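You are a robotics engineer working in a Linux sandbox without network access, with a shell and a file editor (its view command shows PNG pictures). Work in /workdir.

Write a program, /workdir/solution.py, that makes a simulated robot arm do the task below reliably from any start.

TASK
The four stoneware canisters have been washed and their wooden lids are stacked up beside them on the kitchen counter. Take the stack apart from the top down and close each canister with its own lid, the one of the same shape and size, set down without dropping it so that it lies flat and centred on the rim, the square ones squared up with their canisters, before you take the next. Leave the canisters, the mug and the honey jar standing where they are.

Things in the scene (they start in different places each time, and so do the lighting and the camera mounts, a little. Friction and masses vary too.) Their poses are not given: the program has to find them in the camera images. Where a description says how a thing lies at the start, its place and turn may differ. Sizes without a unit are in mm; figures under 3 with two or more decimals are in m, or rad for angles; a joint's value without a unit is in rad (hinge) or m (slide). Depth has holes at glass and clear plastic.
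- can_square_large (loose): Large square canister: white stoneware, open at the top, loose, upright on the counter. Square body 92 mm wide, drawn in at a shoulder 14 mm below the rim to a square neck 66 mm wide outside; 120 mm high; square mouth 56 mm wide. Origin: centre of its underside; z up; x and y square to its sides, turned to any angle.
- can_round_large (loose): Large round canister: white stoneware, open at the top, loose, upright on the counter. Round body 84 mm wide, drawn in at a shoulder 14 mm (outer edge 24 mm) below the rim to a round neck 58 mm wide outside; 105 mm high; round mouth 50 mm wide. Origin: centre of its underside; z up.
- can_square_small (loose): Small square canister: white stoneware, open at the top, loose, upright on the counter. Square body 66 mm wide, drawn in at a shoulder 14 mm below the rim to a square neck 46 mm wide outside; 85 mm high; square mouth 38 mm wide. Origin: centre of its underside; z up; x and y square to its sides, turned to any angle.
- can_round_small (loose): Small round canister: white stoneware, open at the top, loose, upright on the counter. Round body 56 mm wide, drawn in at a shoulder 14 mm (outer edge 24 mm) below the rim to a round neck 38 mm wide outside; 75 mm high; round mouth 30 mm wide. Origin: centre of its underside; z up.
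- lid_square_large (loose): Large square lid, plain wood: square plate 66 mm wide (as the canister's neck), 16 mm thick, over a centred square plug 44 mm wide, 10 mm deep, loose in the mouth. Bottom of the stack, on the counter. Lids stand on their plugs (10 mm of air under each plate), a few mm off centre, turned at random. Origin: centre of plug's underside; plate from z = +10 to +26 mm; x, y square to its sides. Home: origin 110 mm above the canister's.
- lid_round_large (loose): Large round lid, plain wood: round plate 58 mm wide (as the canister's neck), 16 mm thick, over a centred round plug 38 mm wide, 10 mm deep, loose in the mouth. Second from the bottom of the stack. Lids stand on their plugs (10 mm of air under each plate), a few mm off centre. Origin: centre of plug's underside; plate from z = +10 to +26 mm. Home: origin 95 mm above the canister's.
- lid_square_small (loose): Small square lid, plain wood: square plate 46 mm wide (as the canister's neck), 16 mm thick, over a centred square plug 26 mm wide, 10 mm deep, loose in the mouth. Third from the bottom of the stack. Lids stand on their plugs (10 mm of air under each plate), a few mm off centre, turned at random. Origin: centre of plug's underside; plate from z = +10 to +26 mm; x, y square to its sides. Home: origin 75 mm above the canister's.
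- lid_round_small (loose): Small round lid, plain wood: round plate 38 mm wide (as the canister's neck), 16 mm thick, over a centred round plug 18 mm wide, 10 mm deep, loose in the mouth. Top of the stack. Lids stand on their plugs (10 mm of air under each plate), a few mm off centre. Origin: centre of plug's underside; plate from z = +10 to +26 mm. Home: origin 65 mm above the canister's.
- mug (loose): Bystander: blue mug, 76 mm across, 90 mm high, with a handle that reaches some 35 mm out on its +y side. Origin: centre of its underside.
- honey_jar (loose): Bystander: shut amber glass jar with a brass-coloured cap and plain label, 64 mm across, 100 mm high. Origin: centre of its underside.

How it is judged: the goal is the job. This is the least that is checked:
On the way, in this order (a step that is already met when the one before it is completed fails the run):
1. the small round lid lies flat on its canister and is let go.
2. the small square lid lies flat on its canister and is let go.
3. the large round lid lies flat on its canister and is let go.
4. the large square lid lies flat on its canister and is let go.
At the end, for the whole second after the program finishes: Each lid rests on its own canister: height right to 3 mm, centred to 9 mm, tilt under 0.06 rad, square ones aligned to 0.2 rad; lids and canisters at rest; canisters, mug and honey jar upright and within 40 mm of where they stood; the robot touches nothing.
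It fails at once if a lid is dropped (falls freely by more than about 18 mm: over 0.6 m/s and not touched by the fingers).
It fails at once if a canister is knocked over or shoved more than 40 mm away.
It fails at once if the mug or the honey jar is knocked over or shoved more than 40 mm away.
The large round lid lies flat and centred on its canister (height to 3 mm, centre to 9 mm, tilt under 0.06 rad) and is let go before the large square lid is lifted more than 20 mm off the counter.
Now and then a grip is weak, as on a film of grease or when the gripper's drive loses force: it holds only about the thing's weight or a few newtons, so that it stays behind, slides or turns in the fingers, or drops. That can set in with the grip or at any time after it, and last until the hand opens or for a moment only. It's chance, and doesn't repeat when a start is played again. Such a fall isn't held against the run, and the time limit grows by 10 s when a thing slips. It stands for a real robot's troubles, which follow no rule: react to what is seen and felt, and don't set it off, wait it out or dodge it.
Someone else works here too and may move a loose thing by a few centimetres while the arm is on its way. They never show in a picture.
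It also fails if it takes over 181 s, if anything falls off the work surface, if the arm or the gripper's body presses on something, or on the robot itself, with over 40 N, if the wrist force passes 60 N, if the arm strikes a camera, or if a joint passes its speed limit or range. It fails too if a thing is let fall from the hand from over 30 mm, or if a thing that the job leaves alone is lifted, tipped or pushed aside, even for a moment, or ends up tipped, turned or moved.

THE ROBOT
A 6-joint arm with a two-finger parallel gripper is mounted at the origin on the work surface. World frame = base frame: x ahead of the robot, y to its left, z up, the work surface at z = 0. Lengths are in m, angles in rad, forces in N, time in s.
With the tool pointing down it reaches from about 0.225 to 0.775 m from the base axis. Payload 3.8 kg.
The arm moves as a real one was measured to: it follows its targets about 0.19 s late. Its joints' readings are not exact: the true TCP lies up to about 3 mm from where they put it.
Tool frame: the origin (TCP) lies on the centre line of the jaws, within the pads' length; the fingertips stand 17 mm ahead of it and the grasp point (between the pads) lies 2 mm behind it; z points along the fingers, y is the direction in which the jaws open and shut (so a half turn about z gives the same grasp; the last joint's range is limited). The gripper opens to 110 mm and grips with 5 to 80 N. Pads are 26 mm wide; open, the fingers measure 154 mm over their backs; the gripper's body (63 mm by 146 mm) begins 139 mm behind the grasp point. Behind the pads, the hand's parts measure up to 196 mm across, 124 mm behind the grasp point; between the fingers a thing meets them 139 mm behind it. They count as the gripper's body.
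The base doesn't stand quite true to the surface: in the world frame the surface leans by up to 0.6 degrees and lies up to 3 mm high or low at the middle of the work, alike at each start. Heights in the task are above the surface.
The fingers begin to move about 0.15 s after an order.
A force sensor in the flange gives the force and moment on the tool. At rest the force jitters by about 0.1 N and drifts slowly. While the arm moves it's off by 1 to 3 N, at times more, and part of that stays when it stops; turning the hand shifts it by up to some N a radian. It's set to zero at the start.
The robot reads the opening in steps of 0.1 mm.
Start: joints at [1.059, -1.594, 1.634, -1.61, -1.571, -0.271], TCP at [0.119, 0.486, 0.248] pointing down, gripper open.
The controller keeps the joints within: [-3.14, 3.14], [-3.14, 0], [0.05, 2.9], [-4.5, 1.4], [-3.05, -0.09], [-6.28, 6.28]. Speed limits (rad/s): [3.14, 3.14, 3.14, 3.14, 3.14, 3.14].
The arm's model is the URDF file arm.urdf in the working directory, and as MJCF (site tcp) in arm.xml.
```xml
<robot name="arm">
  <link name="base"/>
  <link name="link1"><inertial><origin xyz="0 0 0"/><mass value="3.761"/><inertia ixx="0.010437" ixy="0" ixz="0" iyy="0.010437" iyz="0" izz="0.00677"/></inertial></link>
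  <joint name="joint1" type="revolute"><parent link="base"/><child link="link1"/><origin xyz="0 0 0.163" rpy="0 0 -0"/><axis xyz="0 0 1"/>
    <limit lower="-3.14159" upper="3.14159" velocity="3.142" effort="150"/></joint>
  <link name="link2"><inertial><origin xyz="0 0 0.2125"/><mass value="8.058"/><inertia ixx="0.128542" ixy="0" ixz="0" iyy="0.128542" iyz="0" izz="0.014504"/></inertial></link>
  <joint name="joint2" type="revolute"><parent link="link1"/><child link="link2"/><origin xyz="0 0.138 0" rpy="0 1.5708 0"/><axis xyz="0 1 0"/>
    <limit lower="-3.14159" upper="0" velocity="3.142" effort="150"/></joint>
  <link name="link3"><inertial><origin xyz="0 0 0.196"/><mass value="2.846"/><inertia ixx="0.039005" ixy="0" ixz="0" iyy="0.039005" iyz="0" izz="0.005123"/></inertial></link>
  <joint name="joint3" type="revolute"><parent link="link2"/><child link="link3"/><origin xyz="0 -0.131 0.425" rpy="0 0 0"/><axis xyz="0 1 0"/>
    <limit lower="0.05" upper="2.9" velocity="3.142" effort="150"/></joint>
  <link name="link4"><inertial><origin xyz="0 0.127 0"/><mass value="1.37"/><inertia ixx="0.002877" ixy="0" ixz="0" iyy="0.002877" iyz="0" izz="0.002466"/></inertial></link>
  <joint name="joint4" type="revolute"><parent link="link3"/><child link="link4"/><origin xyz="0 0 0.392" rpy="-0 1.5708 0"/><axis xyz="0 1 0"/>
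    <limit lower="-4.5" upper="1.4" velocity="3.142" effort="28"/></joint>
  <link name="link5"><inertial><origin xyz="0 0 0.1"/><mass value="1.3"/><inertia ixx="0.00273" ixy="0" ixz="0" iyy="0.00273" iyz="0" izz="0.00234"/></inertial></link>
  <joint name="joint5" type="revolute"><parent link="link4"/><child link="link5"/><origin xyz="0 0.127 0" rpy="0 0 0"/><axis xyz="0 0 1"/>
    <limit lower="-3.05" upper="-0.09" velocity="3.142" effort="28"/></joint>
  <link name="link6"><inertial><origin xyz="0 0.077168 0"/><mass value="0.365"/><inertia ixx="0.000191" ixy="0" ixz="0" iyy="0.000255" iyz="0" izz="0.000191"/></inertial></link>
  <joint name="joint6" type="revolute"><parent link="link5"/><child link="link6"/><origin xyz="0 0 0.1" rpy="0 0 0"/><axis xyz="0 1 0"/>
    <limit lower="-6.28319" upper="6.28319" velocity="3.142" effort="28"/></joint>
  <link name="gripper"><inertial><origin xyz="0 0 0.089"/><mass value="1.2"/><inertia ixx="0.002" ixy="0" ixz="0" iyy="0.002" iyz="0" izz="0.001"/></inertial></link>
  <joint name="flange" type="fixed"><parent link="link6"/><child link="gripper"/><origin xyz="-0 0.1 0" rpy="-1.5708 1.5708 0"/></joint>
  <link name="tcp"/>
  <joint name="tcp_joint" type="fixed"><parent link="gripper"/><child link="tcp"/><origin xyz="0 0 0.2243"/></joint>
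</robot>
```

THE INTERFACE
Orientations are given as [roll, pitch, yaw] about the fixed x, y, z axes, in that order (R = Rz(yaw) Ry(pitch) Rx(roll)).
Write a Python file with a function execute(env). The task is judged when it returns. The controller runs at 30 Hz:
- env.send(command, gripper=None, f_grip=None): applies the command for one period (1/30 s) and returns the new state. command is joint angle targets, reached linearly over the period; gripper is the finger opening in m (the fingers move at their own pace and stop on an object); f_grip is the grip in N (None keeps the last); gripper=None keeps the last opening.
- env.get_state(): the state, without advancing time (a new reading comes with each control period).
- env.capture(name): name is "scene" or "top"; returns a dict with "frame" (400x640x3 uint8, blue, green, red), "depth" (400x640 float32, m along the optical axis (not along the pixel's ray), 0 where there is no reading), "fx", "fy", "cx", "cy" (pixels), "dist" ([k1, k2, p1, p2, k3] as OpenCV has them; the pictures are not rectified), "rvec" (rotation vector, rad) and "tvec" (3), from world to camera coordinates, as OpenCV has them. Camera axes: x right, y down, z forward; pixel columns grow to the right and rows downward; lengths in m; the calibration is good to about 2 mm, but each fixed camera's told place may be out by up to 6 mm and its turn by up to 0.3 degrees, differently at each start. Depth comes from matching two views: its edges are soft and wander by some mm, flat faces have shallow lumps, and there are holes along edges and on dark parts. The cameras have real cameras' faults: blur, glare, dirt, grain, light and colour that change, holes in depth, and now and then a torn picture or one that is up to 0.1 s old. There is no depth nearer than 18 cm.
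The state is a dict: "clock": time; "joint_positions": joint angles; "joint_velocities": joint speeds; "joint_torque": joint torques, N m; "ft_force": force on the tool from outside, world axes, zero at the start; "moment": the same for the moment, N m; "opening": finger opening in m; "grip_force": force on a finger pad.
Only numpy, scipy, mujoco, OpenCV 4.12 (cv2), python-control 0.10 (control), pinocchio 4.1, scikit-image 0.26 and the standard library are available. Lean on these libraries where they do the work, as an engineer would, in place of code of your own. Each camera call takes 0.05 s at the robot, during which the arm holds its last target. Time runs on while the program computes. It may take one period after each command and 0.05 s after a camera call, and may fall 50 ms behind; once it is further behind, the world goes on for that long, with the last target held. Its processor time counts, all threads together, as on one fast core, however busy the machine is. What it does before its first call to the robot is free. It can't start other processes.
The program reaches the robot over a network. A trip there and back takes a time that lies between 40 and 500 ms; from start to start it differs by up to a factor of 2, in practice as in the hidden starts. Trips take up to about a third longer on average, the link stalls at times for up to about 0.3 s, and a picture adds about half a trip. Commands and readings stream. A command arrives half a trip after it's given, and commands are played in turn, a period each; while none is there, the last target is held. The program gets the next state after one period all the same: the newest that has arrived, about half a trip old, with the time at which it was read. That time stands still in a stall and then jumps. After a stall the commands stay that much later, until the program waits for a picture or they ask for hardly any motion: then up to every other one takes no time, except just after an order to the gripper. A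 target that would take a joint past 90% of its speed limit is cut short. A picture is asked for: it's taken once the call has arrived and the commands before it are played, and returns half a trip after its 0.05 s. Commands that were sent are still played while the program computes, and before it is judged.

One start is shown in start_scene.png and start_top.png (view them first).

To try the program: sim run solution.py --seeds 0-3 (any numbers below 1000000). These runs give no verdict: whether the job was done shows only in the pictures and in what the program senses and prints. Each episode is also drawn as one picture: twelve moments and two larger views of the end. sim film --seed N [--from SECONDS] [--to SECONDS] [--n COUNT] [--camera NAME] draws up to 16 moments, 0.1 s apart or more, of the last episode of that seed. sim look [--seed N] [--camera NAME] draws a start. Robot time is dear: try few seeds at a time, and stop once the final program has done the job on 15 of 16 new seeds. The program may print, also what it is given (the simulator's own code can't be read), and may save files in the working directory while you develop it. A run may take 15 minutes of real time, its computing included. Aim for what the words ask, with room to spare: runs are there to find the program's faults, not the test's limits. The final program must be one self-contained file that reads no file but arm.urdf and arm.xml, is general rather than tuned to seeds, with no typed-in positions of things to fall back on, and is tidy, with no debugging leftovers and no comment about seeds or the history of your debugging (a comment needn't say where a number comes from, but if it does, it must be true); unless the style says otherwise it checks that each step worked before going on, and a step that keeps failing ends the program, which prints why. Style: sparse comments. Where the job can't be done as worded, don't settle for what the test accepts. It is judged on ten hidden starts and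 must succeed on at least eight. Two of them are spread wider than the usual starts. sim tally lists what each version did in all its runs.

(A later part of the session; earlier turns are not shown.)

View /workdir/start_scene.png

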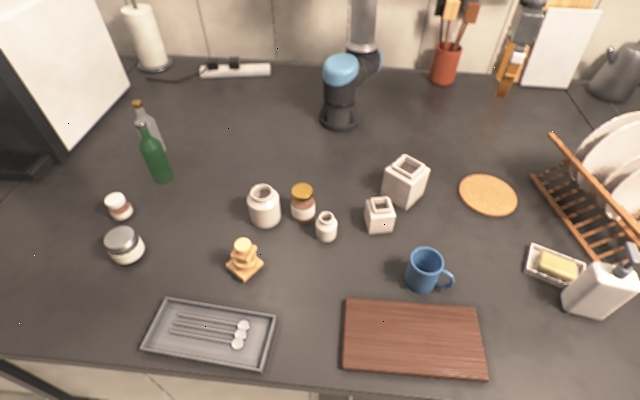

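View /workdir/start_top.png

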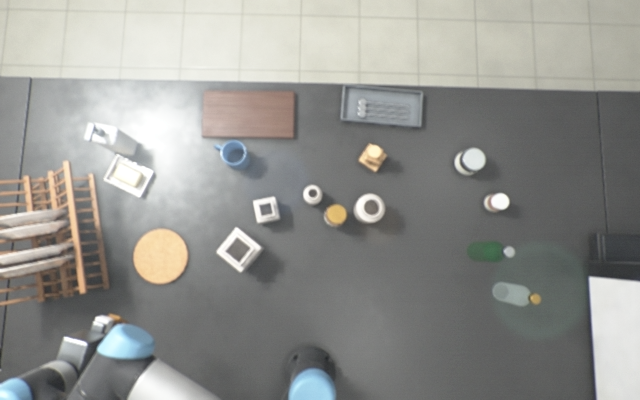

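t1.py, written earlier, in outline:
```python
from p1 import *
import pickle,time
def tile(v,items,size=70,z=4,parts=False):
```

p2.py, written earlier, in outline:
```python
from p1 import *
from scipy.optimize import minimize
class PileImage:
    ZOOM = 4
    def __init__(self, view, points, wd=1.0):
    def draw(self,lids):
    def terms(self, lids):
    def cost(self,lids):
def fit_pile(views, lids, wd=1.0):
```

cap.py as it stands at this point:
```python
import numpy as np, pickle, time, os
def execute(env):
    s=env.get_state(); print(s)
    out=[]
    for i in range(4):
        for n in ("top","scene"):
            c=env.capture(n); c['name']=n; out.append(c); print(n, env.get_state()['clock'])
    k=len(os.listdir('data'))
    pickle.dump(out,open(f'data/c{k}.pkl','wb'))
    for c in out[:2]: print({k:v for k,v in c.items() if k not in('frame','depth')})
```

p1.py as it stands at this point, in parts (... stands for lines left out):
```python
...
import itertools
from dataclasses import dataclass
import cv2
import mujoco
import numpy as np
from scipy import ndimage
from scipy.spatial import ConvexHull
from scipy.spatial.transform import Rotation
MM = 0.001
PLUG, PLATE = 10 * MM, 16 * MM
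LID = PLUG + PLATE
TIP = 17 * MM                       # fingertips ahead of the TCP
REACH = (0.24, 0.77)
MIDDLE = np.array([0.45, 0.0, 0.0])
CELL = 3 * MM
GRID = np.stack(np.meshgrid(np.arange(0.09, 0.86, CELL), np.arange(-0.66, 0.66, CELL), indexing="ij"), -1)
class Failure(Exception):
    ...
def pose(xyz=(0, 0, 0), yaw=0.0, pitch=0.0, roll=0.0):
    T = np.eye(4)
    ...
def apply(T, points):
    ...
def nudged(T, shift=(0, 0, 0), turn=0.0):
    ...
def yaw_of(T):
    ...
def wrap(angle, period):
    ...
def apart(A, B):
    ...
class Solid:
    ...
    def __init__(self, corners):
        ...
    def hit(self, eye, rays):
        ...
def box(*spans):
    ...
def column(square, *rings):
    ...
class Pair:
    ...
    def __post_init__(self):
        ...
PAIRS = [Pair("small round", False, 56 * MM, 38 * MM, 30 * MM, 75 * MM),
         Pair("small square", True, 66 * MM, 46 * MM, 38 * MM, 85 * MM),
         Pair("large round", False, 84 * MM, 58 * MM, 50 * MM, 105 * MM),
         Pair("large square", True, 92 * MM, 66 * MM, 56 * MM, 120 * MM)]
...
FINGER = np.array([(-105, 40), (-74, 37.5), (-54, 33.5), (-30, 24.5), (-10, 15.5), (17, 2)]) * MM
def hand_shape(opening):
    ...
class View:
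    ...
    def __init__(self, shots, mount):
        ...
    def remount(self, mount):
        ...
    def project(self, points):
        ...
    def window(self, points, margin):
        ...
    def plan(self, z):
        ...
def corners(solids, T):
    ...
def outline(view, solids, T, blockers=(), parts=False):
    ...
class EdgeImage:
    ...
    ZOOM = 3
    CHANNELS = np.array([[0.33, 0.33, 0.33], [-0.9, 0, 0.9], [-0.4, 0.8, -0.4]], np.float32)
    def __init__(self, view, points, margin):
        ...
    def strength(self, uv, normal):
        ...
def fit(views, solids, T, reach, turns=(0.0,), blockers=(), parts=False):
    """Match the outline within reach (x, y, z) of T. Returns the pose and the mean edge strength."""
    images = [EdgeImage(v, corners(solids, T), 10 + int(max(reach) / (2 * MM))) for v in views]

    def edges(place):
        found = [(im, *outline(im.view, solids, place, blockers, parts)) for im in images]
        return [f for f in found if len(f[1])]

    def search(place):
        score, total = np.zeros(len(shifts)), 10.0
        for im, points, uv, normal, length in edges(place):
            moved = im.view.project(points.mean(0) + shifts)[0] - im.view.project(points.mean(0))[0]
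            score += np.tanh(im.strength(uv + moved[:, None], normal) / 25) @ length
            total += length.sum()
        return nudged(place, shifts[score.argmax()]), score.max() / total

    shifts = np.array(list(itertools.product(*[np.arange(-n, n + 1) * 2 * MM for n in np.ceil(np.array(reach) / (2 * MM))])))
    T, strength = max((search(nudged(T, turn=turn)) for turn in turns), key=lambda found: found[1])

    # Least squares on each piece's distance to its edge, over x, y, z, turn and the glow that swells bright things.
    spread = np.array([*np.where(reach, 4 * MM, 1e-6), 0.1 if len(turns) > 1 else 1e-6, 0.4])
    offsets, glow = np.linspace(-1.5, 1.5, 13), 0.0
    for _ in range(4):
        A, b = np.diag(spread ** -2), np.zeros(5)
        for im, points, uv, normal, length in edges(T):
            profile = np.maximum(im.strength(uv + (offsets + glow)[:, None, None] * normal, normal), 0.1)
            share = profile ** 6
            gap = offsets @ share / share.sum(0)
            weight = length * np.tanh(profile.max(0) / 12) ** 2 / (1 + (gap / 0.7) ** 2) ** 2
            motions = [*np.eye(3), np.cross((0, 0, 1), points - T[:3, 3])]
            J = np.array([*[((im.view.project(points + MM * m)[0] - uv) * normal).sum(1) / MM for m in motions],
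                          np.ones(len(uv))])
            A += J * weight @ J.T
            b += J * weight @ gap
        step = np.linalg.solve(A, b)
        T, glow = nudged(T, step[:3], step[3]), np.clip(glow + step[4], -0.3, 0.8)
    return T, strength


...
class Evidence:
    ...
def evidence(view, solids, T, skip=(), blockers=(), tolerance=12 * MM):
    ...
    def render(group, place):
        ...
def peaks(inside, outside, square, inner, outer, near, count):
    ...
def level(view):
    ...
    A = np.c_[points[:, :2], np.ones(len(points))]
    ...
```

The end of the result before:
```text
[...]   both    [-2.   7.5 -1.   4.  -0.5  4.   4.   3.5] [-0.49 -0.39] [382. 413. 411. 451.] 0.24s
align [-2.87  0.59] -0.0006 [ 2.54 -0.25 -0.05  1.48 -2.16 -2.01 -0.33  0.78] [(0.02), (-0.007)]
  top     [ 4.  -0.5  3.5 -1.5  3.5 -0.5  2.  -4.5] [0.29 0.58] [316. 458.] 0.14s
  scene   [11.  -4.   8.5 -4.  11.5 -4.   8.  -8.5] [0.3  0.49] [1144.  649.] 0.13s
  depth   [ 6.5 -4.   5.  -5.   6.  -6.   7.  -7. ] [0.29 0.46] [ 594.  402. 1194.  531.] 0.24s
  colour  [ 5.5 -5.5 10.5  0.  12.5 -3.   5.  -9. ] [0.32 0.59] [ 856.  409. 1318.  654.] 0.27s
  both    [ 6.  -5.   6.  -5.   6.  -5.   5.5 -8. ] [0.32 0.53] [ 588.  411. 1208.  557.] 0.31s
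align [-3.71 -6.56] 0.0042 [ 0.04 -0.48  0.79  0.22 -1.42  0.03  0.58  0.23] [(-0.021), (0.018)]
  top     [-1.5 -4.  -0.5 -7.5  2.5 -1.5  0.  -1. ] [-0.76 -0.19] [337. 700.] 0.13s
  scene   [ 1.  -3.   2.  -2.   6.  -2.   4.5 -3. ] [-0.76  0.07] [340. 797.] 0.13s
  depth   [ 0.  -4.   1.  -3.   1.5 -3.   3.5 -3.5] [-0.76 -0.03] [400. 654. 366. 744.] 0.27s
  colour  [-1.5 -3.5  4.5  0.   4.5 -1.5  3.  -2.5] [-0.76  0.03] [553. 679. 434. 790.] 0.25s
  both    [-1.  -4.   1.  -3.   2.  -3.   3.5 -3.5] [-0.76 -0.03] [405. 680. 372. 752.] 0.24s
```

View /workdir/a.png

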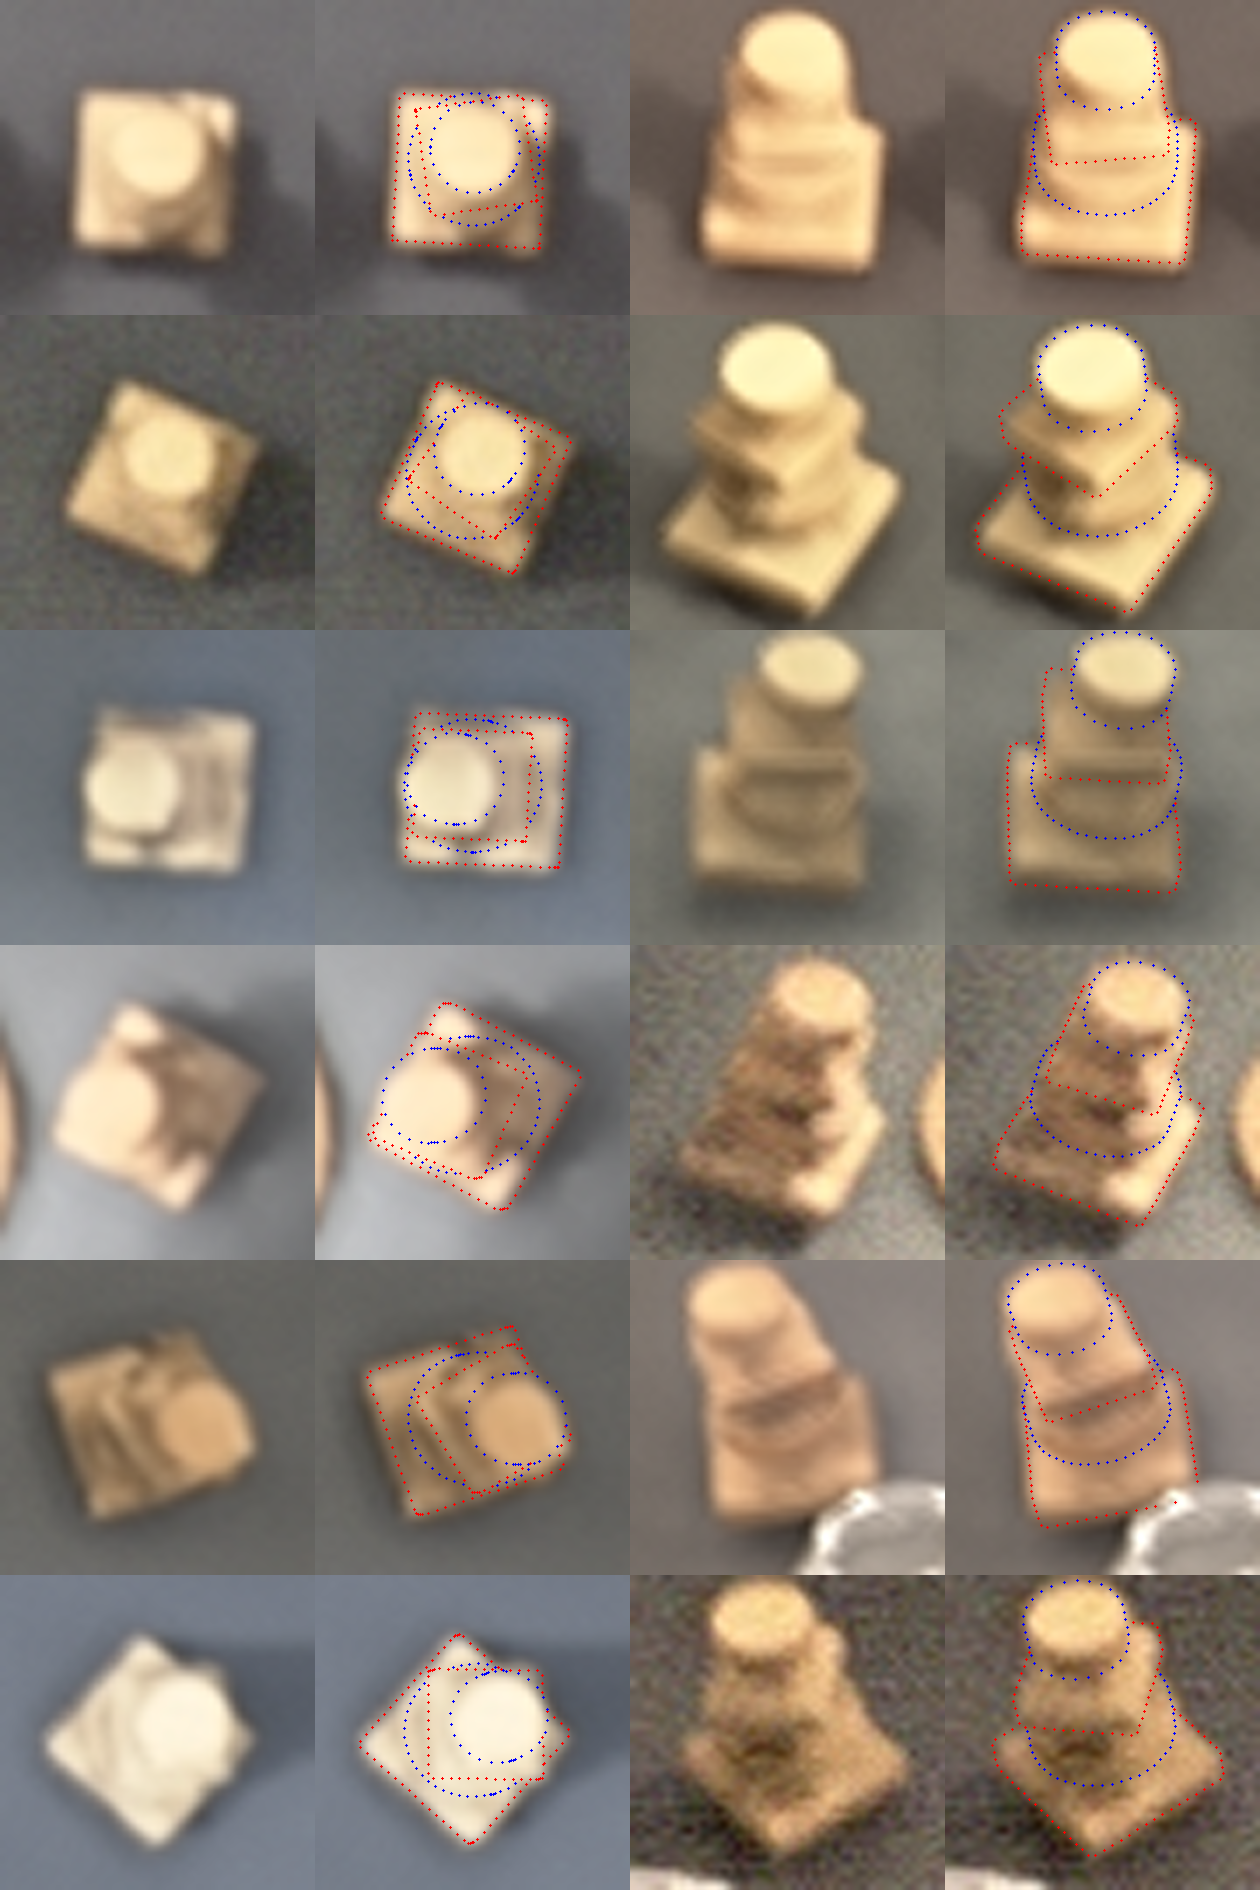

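```bash
cd /workdir; sed -i 's/^    return T, strength$/    GLOW.append(glow)\n    return T, strength/; s/^MM = 0.001/MM = 0.001\nGLOW=[]/' p1.py
cat > t3.py <<'E'
from t1 import *
from p2 import *
import p1,glob
for gam in (1,1.6,2.2):
  print('gamma',gam)
  for k in range(6):
    d=pickle.load(open(f'data/c{k}.pkl','rb'))
    for c in d: c['frame']=(c['frame']/255.)**gam*255
    p1.GLOW.clear(); V,M,A=setup(d); print('    glow',np.array(p1.GLOW))
rows=[]
for f,c in (('data/h6.pkl',3),(glob.glob('data/h_*')[0],0)):
  o,_=pickle.load(open(f,'rb'))
  for gam in (1,2.2):
    d=pickle.load(open(f'data/c{c}.pkl','rb'))
    for x in d: x['frame']=(x['frame']/255.)**gam*255
    V,M,A=setup(d); row=[]
    for i in range(2,len(o),2):
        W=[View([dict(o[i+j],frame=(o[i+j]['frame']/255.)**gam*255)],M[j]) for j in(0,1)]
        T=np.eye(4); T[:3,3],T[:3,:3]=o[i]['tcp']; sh=hand_shape(o[i]['s']['opening'])
        if abs(o[i]['tag'][2])<.1 or T[2,3]>.3: continue
        T=np.linalg.inv(M[0])@T
        U,s=fit(W,sh,T,(.016,.016,.012),parts=True); 
        print(o[i]['tag'],(U-T)[:3,3]*1e3,'%.2f'%s,'glow %.2f'%p1.GLOW[-1],[ (fit(W,ss,U,(.003,.003,.003),parts=True)[0]-U)[:3,3]*1e3 for ss in (sh[:1],sh[1::2],sh[2::2])])
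        if gam==1 and len(row)<6: row+=[tile(v,[(sh,U)],110,3,True) for v in W]
    if row: rows.append(np.hstack(row))
cv2.imwrite('a.png',np.vstack(rows))
E
OMP_NUM_THREADS=1 OPENBLAS_NUM_THREADS=1 python t3.py | sed 's/np.float64//g;s/array//g'
```

View /workdir/a.png

```text
gamma 1
align [-5.13  2.86] 0.0017 [-1.37 -1.08  0.91 -0.51 -0.48  0.16  0.93  1.43] [(0.031), (-0.016)]
    glow [-0.04 -0.08  0.33 -0.09 -0.04 -0.18 -0.1   0.05]
align [-11.88   3.62] -0.0030 [-1.89 -0.48  0.94  2.56 -0.43 -0.29  1.37 -1.79] [(-0.017), (-0.006)]
    glow [-0.3  -0.11 -0.26 -0.05  0.27 -0.07  0.21 -0.22]
align [ 1.92 -8.31] -0.0011 [-1.62 -0.72  0.78  1.58  0.19 -2.54  0.65  1.69] [(-0.002), (-0.006)]
    glow [-0.16 -0.28 -0.17 -0.26 -0.02 -0.03 -0.15 -0.19]
align [-9.99 -1.6 ] -0.0004 [-0.89  2.6  -0.38  1.52 -0.59 -2.04  1.86 -2.07] [(0.005), (-0.017)]
    glow [-0.21 -0.11  0.02 -0.3   0.1  -0.3   0.42 -0.3 ]
align [-2.87  0.59] -0.0006 [ 2.54 -0.25 -0.05  1.48 -2.16 -2.01 -0.33  0.78] [(0.02), (-0.007)]
    glow [-0.11 -0.3  -0.3  -0.27 -0.21 -0.3   0.14 -0.3 ]
align [-3.71 -6.56] 0.0042 [ 0.04 -0.48  0.79  0.22 -1.42  0.03  0.58  0.23] [(-0.021), (0.018)]
    glow [-0.09  0.02 -0.1  -0.13  0.1   0.01  0.17  0.05]
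gamma 1.6
align [-5.45  2.81] 0.0015 [-1.43 -1.02  0.97 -0.64 -0.51  0.1   0.97  1.56] [(0.029), (-0.021)]
    glow [-0.18 -0.18  0.19 -0.18 -0.23 -0.3  -0.29 -0.09]
align [-11.96   3.46] -0.0026 [-1.52 -0.51  0.96  2.7  -0.71 -0.22  1.27 -1.96] [(-0.016), (-0.006)]
    glow [-0.3  -0.21 -0.3  -0.18  0.12 -0.18  0.06 -0.3 ]
align [ 1.92 -8.24] -0.0014 [-1.87 -0.73  0.86  1.64  0.3  -2.58  0.72  1.67] [(-0.001), (-0.005)]
    glow [-0.3  -0.3  -0.29 -0.3  -0.13 -0.04 -0.24 -0.3 ]
align [-9.87 -1.36] -0.0008 [-0.95  2.54 -0.28  1.41 -0.72 -2.05  1.94 -1.89] [(0.005), (-0.017)]
    glow [-0.3  -0.21 -0.12 -0.3  -0.   -0.3   0.41 -0.3 ]
align [-3.12  0.45] -0.0001 [ 1.42 -0.38  0.41  1.2  -1.85 -1.65  0.02  0.83] [(0.019), (-0.006)]
    glow [-0.26 -0.3  -0.3  -0.3  -0.3  -0.3   0.02 -0.3 ]
align [-3.78 -6.41] 0.0038 [ 0.07 -0.6   0.64  0.18 -1.38  0.18  0.68  0.24] [(-0.024), (0.013)]
    glow [-0.19 -0.12 -0.28 -0.27  0.01 -0.12  0.06  0.04]
gamma 2.2
align [-5.77  2.26] 0.0019 [-1.8  -1.17  1.2  -1.12 -0.54  0.31  1.15  1.98] [(0.016), (-0.021)]
    glow [-0.3  -0.28 -0.05 -0.27 -0.3  -0.3  -0.3  -0.2 ]
align [-11.97   3.31] -0.0023 [-1.29 -0.52  0.97  2.89 -0.82 -0.19  1.14 -2.19] [(-0.017), (-0.007)]
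    glow [-0.3 -0.3 -0.3 -0.3 -0.  -0.3 -0.1 -0.3]
align [ 1.9  -8.18] -0.0018 [-1.76 -0.58  0.66  1.58  0.37 -2.53  0.73  1.54] [(0.002), (0.001)]
    glow [-0.3  -0.3  -0.3  -0.3  -0.23 -0.04 -0.3  -0.3 ]
align [-9.7  -1.15] -0.0013 [-1.03  2.5  -0.09  1.36 -0.78 -2.04  1.9  -1.83] [(0.007), (-0.022)]
    glow [-0.3  -0.3  -0.26 -0.3  -0.09 -0.3   0.31 -0.3 ]
align [-2.91  0.51] -0.0002 [ 1.49 -0.22  0.41  1.01 -1.85 -1.69 -0.05  0.9 ] [(0.021), (-0.007)]
    glow [-0.3  -0.3  -0.3  -0.3  -0.3  -0.3  -0.07 -0.3 ]
align [-8.34 -8.38] 0.0070 [  3.22  -0.02 -12.71  -0.76   2.99   0.57   6.5    0.2 ] [(0.01), (-0.005)]
    glow [-0.28 -0.25 -0.2   0.29 -0.11 -0.25 -0.05  0.22]
align [-9.99 -1.6 ] -0.0004 [-0.89  2.6  -0.38  1.52 -0.59 -2.04  1.86 -2.07] [(0.005), (-0.017)]
((0.5, -0.2, 0.2), 0, -0.7, 0.0) [ 1.98  1.52 -7.18] 0.44 glow -0.00 [([0.56, 1.79, 1.63]), ([ 2.96, -0.34,  0.61]), ([0.74, 0.82, 2.15])]
((0.5, 0, 0.2), 0, -0.7, 0.0) [ 3.22  1.74 -7.48] 0.49 glow 0.10 [([-1.42,  0.56,  0.34]), ([ 1.7 , -1.13, -0.25]), ([ 0.84, -0.78,  2.59])]
((0.5, 0, 0.2), 0, -0.7, 0.06) [ 2.9   1.49 -7.25] 0.52 glow 0.18 [([-1.64,  0.84, -0.14]), ([ 2.4 , -0.47, -0.75]), ([0.82, 0.15, 2.58])]
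((0.5, 0.2, 0.2), 0, -0.7, 0.06) [ 4.77  0.46 -4.94] 0.46 glow -0.24 [([-0.15,  0.66, -0.5 ]), ([ 0.99, -0.24, -1.36]), ([0.36, 0.53, 1.53])]
align [-9.7  -1.15] -0.0013 [-1.03  2.5  -0.09  1.36 -0.78 -2.04  1.9  -1.83] [(0.007), (-0.022)]
((0.5, -0.2, 0.2), 0, -0.7, 0.0) [ 2.2   1.54 -7.  ] 0.44 glow -0.14 [([ 0.13,  3.28, -0.13]), ([ 3.09, -0.28,  1.69]), ([0.09, 0.62, 1.58])]
((0.5, 0, 0.2), 0, -0.7, 0.0) [ 2.8   1.03 -7.9 ] 0.50 glow 0.01 [([0.46, 1.21, 1.43]), ([ 2.36, -0.27,  1.58]), ([1.12, 0.28, 2.85])]
((0.5, 0, 0.2), 0, -0.7, 0.06) [ 2.43  1.33 -7.8 ] 0.54 glow 0.04 [([0.14, 0.88, 1.06]), ([ 2.84, -0.2 ,  1.04]), ([0.96, 0.63, 3.33])]
((0.5, 0.2, 0.2), 0, -0.7, 0.06) [ 4.34  1.3  -5.27] 0.48 glow -0.28 [([ 0.03, -0.5 , -0.27]), ([ 1.04, -0.14, -0.27]), ([ 0.64, -0.18,  2.41])]
align [-5.13  2.86] 0.0017 [-1.37 -1.08  0.91 -0.51 -0.48  0.16  0.93  1.43] [(0.031), (-0.016)]
((0.5, 0.2, 0.2), -3.141592653589793, -0.8, 0.06) [ 0.54 -1.35 -4.76] 0.61 glow -0.05 [([-1.73,  0.49, -1.03]), ([ 1.94,  0.4 , -2.22]), ([ 1.25, -1.06,  2.09])]
((0.5, 0, 0.2), -3.141592653589793, -0.8, 0.06) [-0.36 -3.22 -5.11] 0.68 glow 0.47 [([-2.78,  1.01, -1.56]), ([ 2.92, -0.32, -1.93]), ([ 1.36, -0.04,  3.43])]
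((0.5, -0.2, 0.2), -3.141592653589793, -0.8, 0.06) [ 0.25 -4.47 -3.48] 0.60 glow 0.03 [([-0.66,  0.04,  0.2 ]), ([2.26, 0.36, 1.41]), ([0.83, 1.32, 3.02])]
align [-5.77  2.26] 0.0019 [-1.8  -1.17  1.2  -1.12 -0.54  0.31  1.15  1.98] [(0.016), (-0.021)]
((0.5, 0.2, 0.2), -3.141592653589793, -0.8, 0.06) [ 0.78 -0.56 -4.91] 0.66 glow -0.24 [([-0.95,  0.74,  0.09]), ([ 2.31, -0.01, -1.3 ]), ([ 0.83, -1.16,  1.77])]
((0.5, 0, 0.2), -3.141592653589793, -0.8, 0.06) [-0.56 -2.99 -5.91] 0.74 glow 0.32 [([-2.08,  1.11, -1.18]), ([ 3.01, -0.19, -0.79]), ([1.3 , 0.07, 3.81])]
((0.5, -0.2, 0.2), -3.141592653589793, -0.8, 0.06) [ 0.41 -4.52 -3.65] 0.65 glow -0.18 [([-0.27,  0.84, -0.48]), ([2.48, 0.41, 1.4 ]), ([0.34, 1.55, 2.56])]
```

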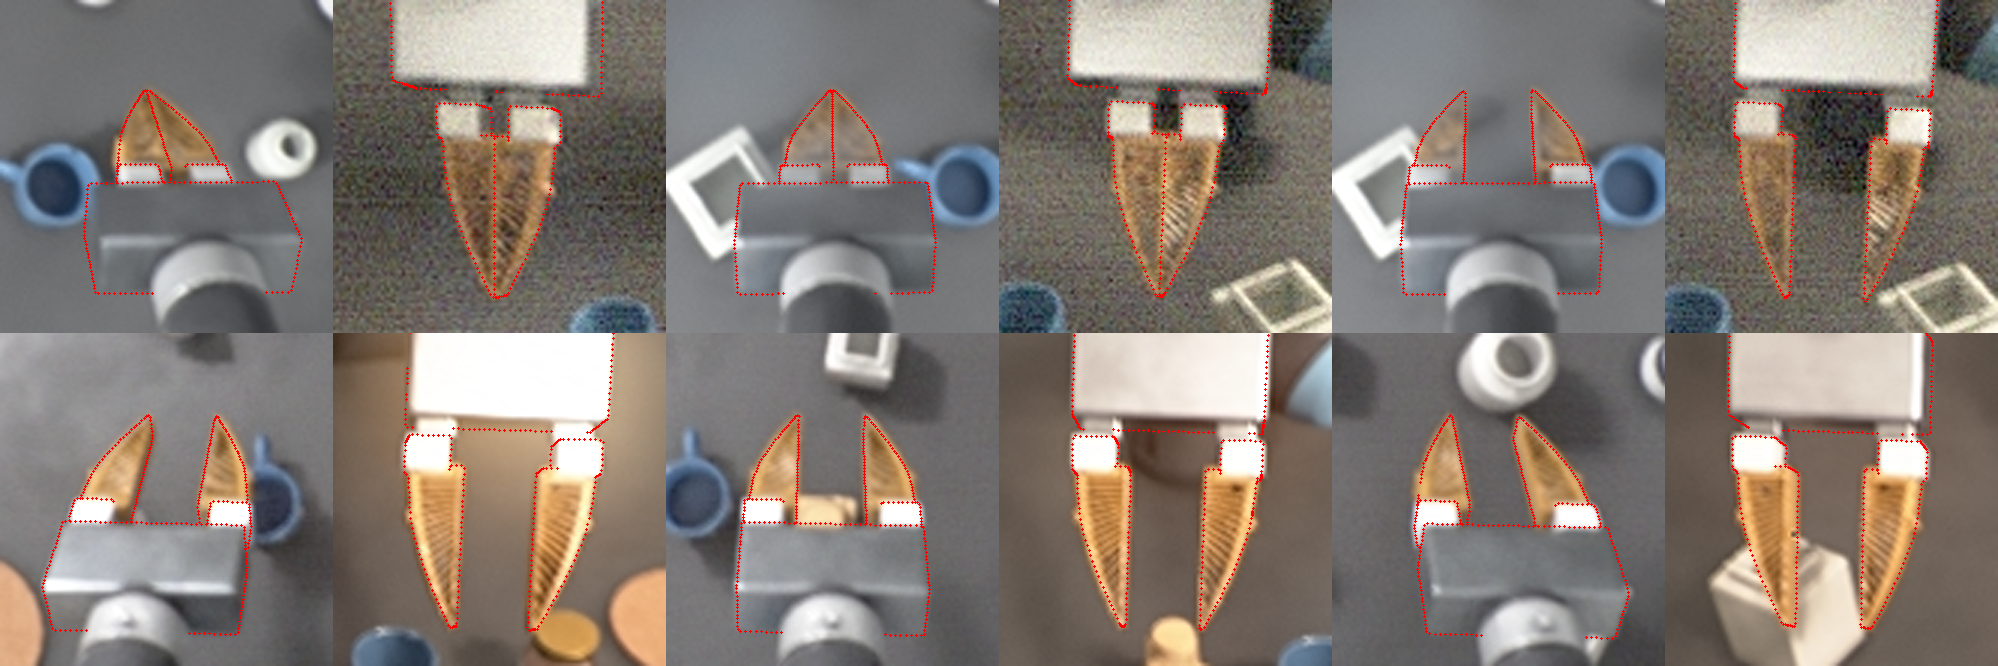

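```bash
cd /workdir; cat > t4.py <<'E'
from t1 import *
rows=[]
for k in (0,1,5):
    d=pickle.load(open(f'data/c{k}.pkl','rb')); V,M,A=setup(d)
    for v in V:
        rows.append(np.hstack([tile(v,[(p.can,fit([v],p.can,T,(.004,.004,0))[0])],59,8)[(70 if v is V[0] else 0):(410 if v is V[0] else 480)] for p,T in zip(PAIRS,A)]))
cv2.imwrite('a.png',np.vstack(rows[:4]))
E
python t4.py
```

View /workdir/a.png

```text
align [-5.13  2.86] 0.0017 [-1.37 -1.08  0.91 -0.51 -0.48  0.16  0.93  1.43] [np.float64(0.031), np.float64(-0.016)]
align [-11.88   3.62] -0.0030 [-1.89 -0.48  0.94  2.56 -0.43 -0.29  1.37 -1.79] [np.float64(-0.017), np.float64(-0.006)]
align [-3.71 -6.56] 0.0042 [ 0.04 -0.48  0.79  0.22 -1.42  0.03  0.58  0.23] [np.float64(-0.021), np.float64(0.018)]
```

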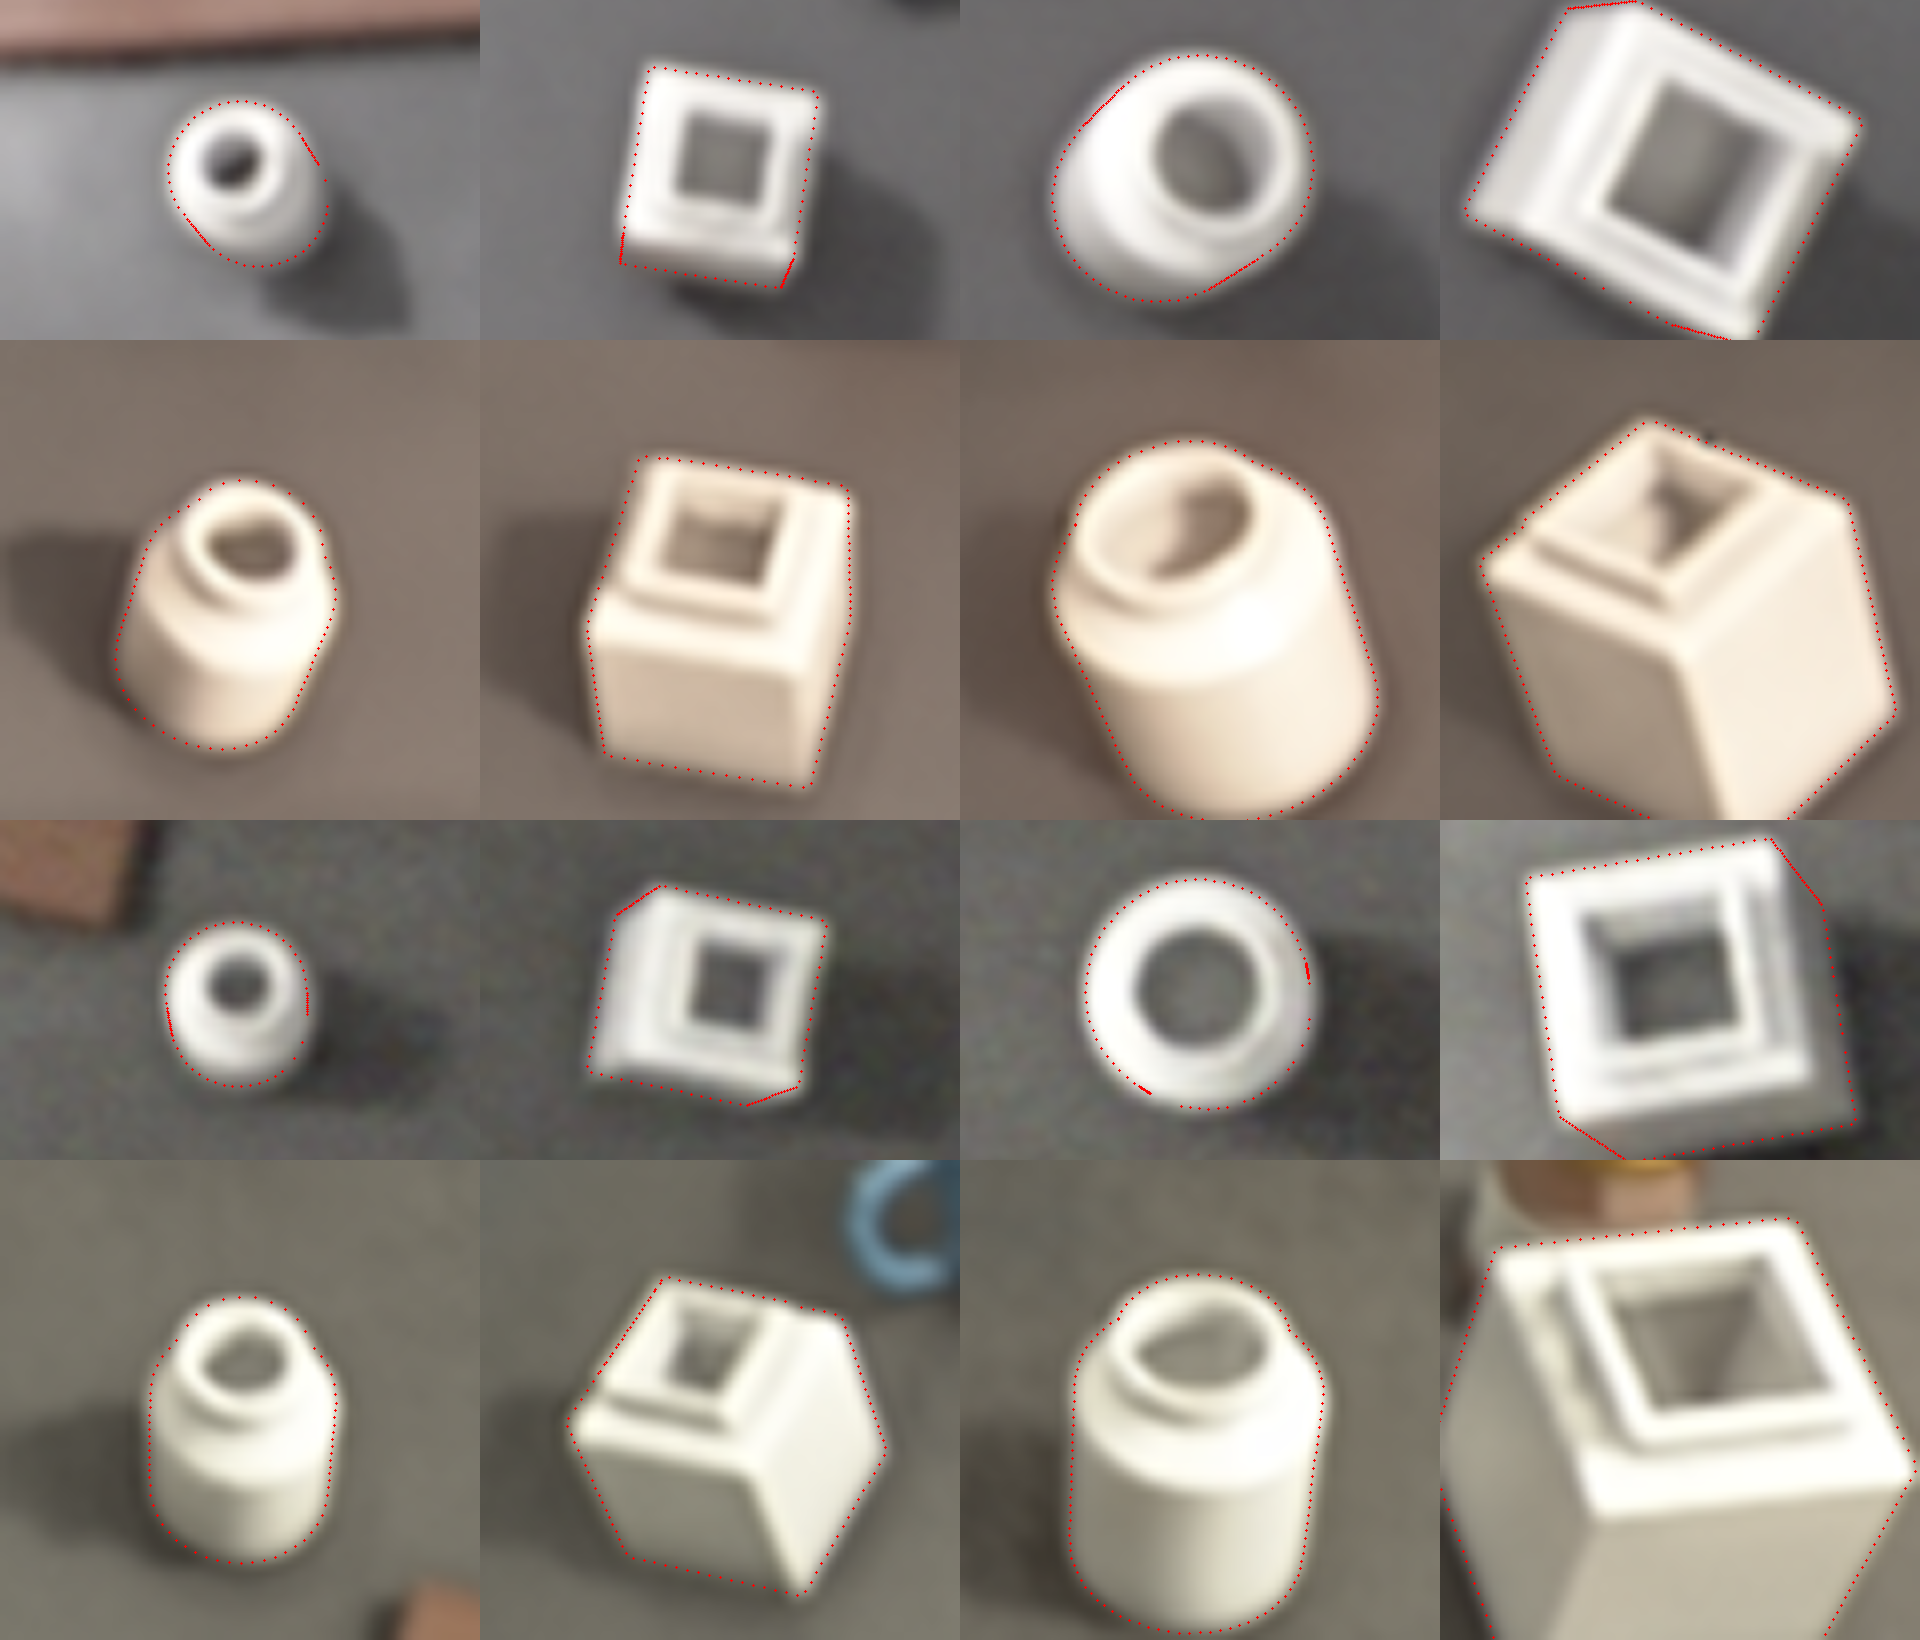

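```bash
cd /workdir; cat > t5.py <<'E'
from t1 import *
import glob
def rend(v,solids,T,window):
    back=np.linalg.inv(v.T@T); rays=v.rays[window].reshape(-1,3)@back[:3,:3].T
    return np.min([s.hit(back[:3,3],rays) for s in solids],0).reshape(v.depth[window].shape)
R=[]
for k in range(6):
    d=pickle.load(open(f'data/c{k}.pkl','rb')); V,M,A=setup(d)
    for p,T in zip(PAIRS,A):
      r=[]
      for v in V:
        T=fit([v],p.can,T,(.004,.004,0))[0]
        w,_=v.window(corners(p.can,T),8); back=np.linalg.inv(v.T); dz=v.rays[w]@back[2,:3]; floor=-back[2,3]/dz
        skip=ndimage.binary_dilation(np.isfinite(rend(v,[p.opening],T,w)),iterations=2)|(v.depth[w]==0)
        def f(x):
            D=np.minimum(rend(v,p.can,nudged(T,(*x,0)),w),floor); return cv2.GaussianBlur(D,(0,0),1.3)-v.depth[w]
        x=np.zeros(2)
        for it in range(5):
            e=f(x)[~skip]; J=np.array([(f(x+s)-f(x-s))[~skip]/.004 for s in np.eye(2)*.002]).T; W=1/(1+(e/.012)**2)
            x-=np.linalg.solve(J.T*W@J,J.T*W@e)
        r+=list(x*1e3)
      R.append(r); print('   ',p.name,A[PAIRS.index(p)][:2,3],np.array(r))
print(np.mean(R,0),np.std(R,0))
for f,c in (('data/h6.pkl',3),(glob.glob('data/h_*')[0],0)):
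    o,_=pickle.load(open(f,'rb'))
    d=pickle.load(open(f'data/c{c}.pkl','rb')); V,M,A=setup(d); print(M[0][:3,3])
    for i in range(2,len(o),2):
        W=[View([o[i+j]],M[j]) for j in(0,1)]
        T=np.eye(4); T[:3,3],T[:3,:3]=o[i]['tcp']; sh=hand_shape(o[i]['s']['opening'])
        if abs(o[i]['tag'][2])<.1 or T[2,3]>.3: continue
        T=np.linalg.inv(M[0])@T
        U,s=fit(W,sh,T,(.016,.016,.012),parts=True); out=[]
        for v in W:
            a,z=np.meshgrid(np.linspace(-.06,.06,30),np.linspace(-.2,-.155,12)); side=np.sign(U[2,0])
            for name,P,ax in(('face',np.c_[np.full(a.size,.025*side),a.ravel(),z.ravel()],0),('back',np.c_[(z.ravel()+.1775)*.5,np.sign(a.ravel())*(.05+abs(a.ravel())/4),np.full(a.size,-.2135)],2)):
                if name=='back' and v is W[1]: continue
                uv=v.project(apply(U,P))[0].round().astype(int); ok=v.depth[uv[:,1],uv[:,0]]>0
                Q=apply(np.linalg.inv(U),v.cloud[uv[:,1],uv[:,0]][ok]); out.append((name,round(np.median(abs(Q[:,ax]))*1e3,1) if len(Q) else None,len(Q)))
        print((U-T)[:3,3]*1e3,out)
E
OMP_NUM_THREADS=1 python t5.py| sed 's/np.float64//g;s/array//g'
```

```text
align [-5.13  2.86] 0.0017 [-1.37 -1.08  0.91 -0.51 -0.48  0.16  0.93  1.43] [(0.031), (-0.016)]
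    small round [0.66 0.24] [-2.99 -3.29  1.54 -1.05]
    small square [ 0.62 -0.04] [-0.59  0.35  2.22 -0.34]
    large round [ 0.6  -0.26] [-1.5   0.15  2.03  0.74]
    large square [ 0.35 -0.31] [0.66 1.7  4.45 1.48]
align [-11.88   3.62] -0.0030 [-1.89 -0.48  0.94  2.56 -0.43 -0.29  1.37 -1.79] [(-0.017), (-0.006)]
    small round [0.65 0.07] [-4.2  -3.12  1.69  0.14]
    small square [ 0.54 -0.3 ] [-0.59 -1.21  2.14  1.62]
    large round [0.44 0.1 ] [-1.   -0.41  2.64 -0.37]
    large square [0.61 0.32] [-0.65 -1.68  0.33 -1.28]
align [ 1.92 -8.31] -0.0011 [-1.62 -0.72  0.78  1.58  0.19 -2.54  0.65  1.69] [(-0.002), (-0.006)]
    small round [0.62 0.  ] [-2.15 -2.9   2.51  0.01]
    small square [ 0.5  -0.13] [-2.51  0.26  2.09  1.03]
    large round [0.53 0.35] [-0.53 -2.21  3.04 -1.54]
    large square [ 0.45 -0.25] [-0.21  1.61  3.11  1.34]
align [-9.99 -1.6 ] -0.0004 [-0.89  2.6  -0.38  1.52 -0.59 -2.04  1.86 -2.07] [(0.005), (-0.017)]
    small round [ 0.48 -0.37] [-1.02  0.89  3.9   2.05]
    small square [ 0.71 -0.  ] [-1.52  0.49  1.09 -0.68]
    large round [0.54 0.3 ] [-1.33 -2.72  4.6  -2.59]
    large square [0.44 0.1 ] [ 0.3  -2.3   2.46 -0.37]
align [-2.87  0.59] -0.0006 [ 2.54 -0.25 -0.05  1.48 -2.16 -2.01 -0.33  0.78] [(0.02), (-0.007)]
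    small round [ 0.51 -0.02] [-2.06  0.33 -0.5  -0.79]
    small square [ 0.64 -0.16] [-0.96  1.7   2.33  1.81]
    large round [ 0.5  -0.19] [-0.82  0.53  4.49  3.61]
    large square [0.61 0.13] [ 0.08 -1.14  1.3  -1.19]
align [-3.71 -6.56] 0.0042 [ 0.04 -0.48  0.79  0.22 -1.42  0.03  0.58  0.23] [(-0.021), (0.018)]
    small round [ 0.39 -0.36] [ 0.73 -0.24  2.93  2.17]
    small square [ 0.57 -0.24] [0.6  0.85 2.66 0.34]
    large round [ 0.52 -0.02] [-2.03 -2.82  3.22  0.78]
    large square [0.58 0.1 ] [-2.94 -1.38  0.9  -0.67]
[-1.13 -0.69  2.38  0.26] [1.23 1.6  1.24 1.41]
align [-9.99 -1.6 ] -0.0004 [-0.89  2.6  -0.38  1.52 -0.59 -2.04  1.86 -2.07] [(0.005), (-0.017)]
[ 0.  0. -0.]
[ 1.98  1.52 -7.18] [('face', (29.5), 360), ('back', (216.3), 360), ('face', (30.8), 357)]
[ 3.22  1.74 -7.48] [('face', (29.0), 359), ('back', (218.8), 360), ('face', (30.1), 360)]
[ 2.9   1.49 -7.25] [('face', (29.0), 359), ('back', (218.6), 360), ('face', (30.3), 360)]
[ 4.77  0.46 -4.94] [('face', (27.0), 359), ('back', (217.1), 360), ('face', (28.3), 359)]
align [-5.13  2.86] 0.0017 [-1.37 -1.08  0.91 -0.51 -0.48  0.16  0.93  1.43] [(0.031), (-0.016)]
[ 0.  0. -0.]
[ 0.54 -1.35 -4.76] [('face', (26.9), 358), ('back', (215.9), 355), ('face', (30.0), 331)]
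[-0.36 -3.22 -5.11] [('face', (28.8), 360), ('back', (216.5), 360), ('face', (31.0), 358)]
[ 0.25 -4.47 -3.48] [('face', (27.9), 341), ('back', (217.2), 360), ('face', (30.1), 357)]
```

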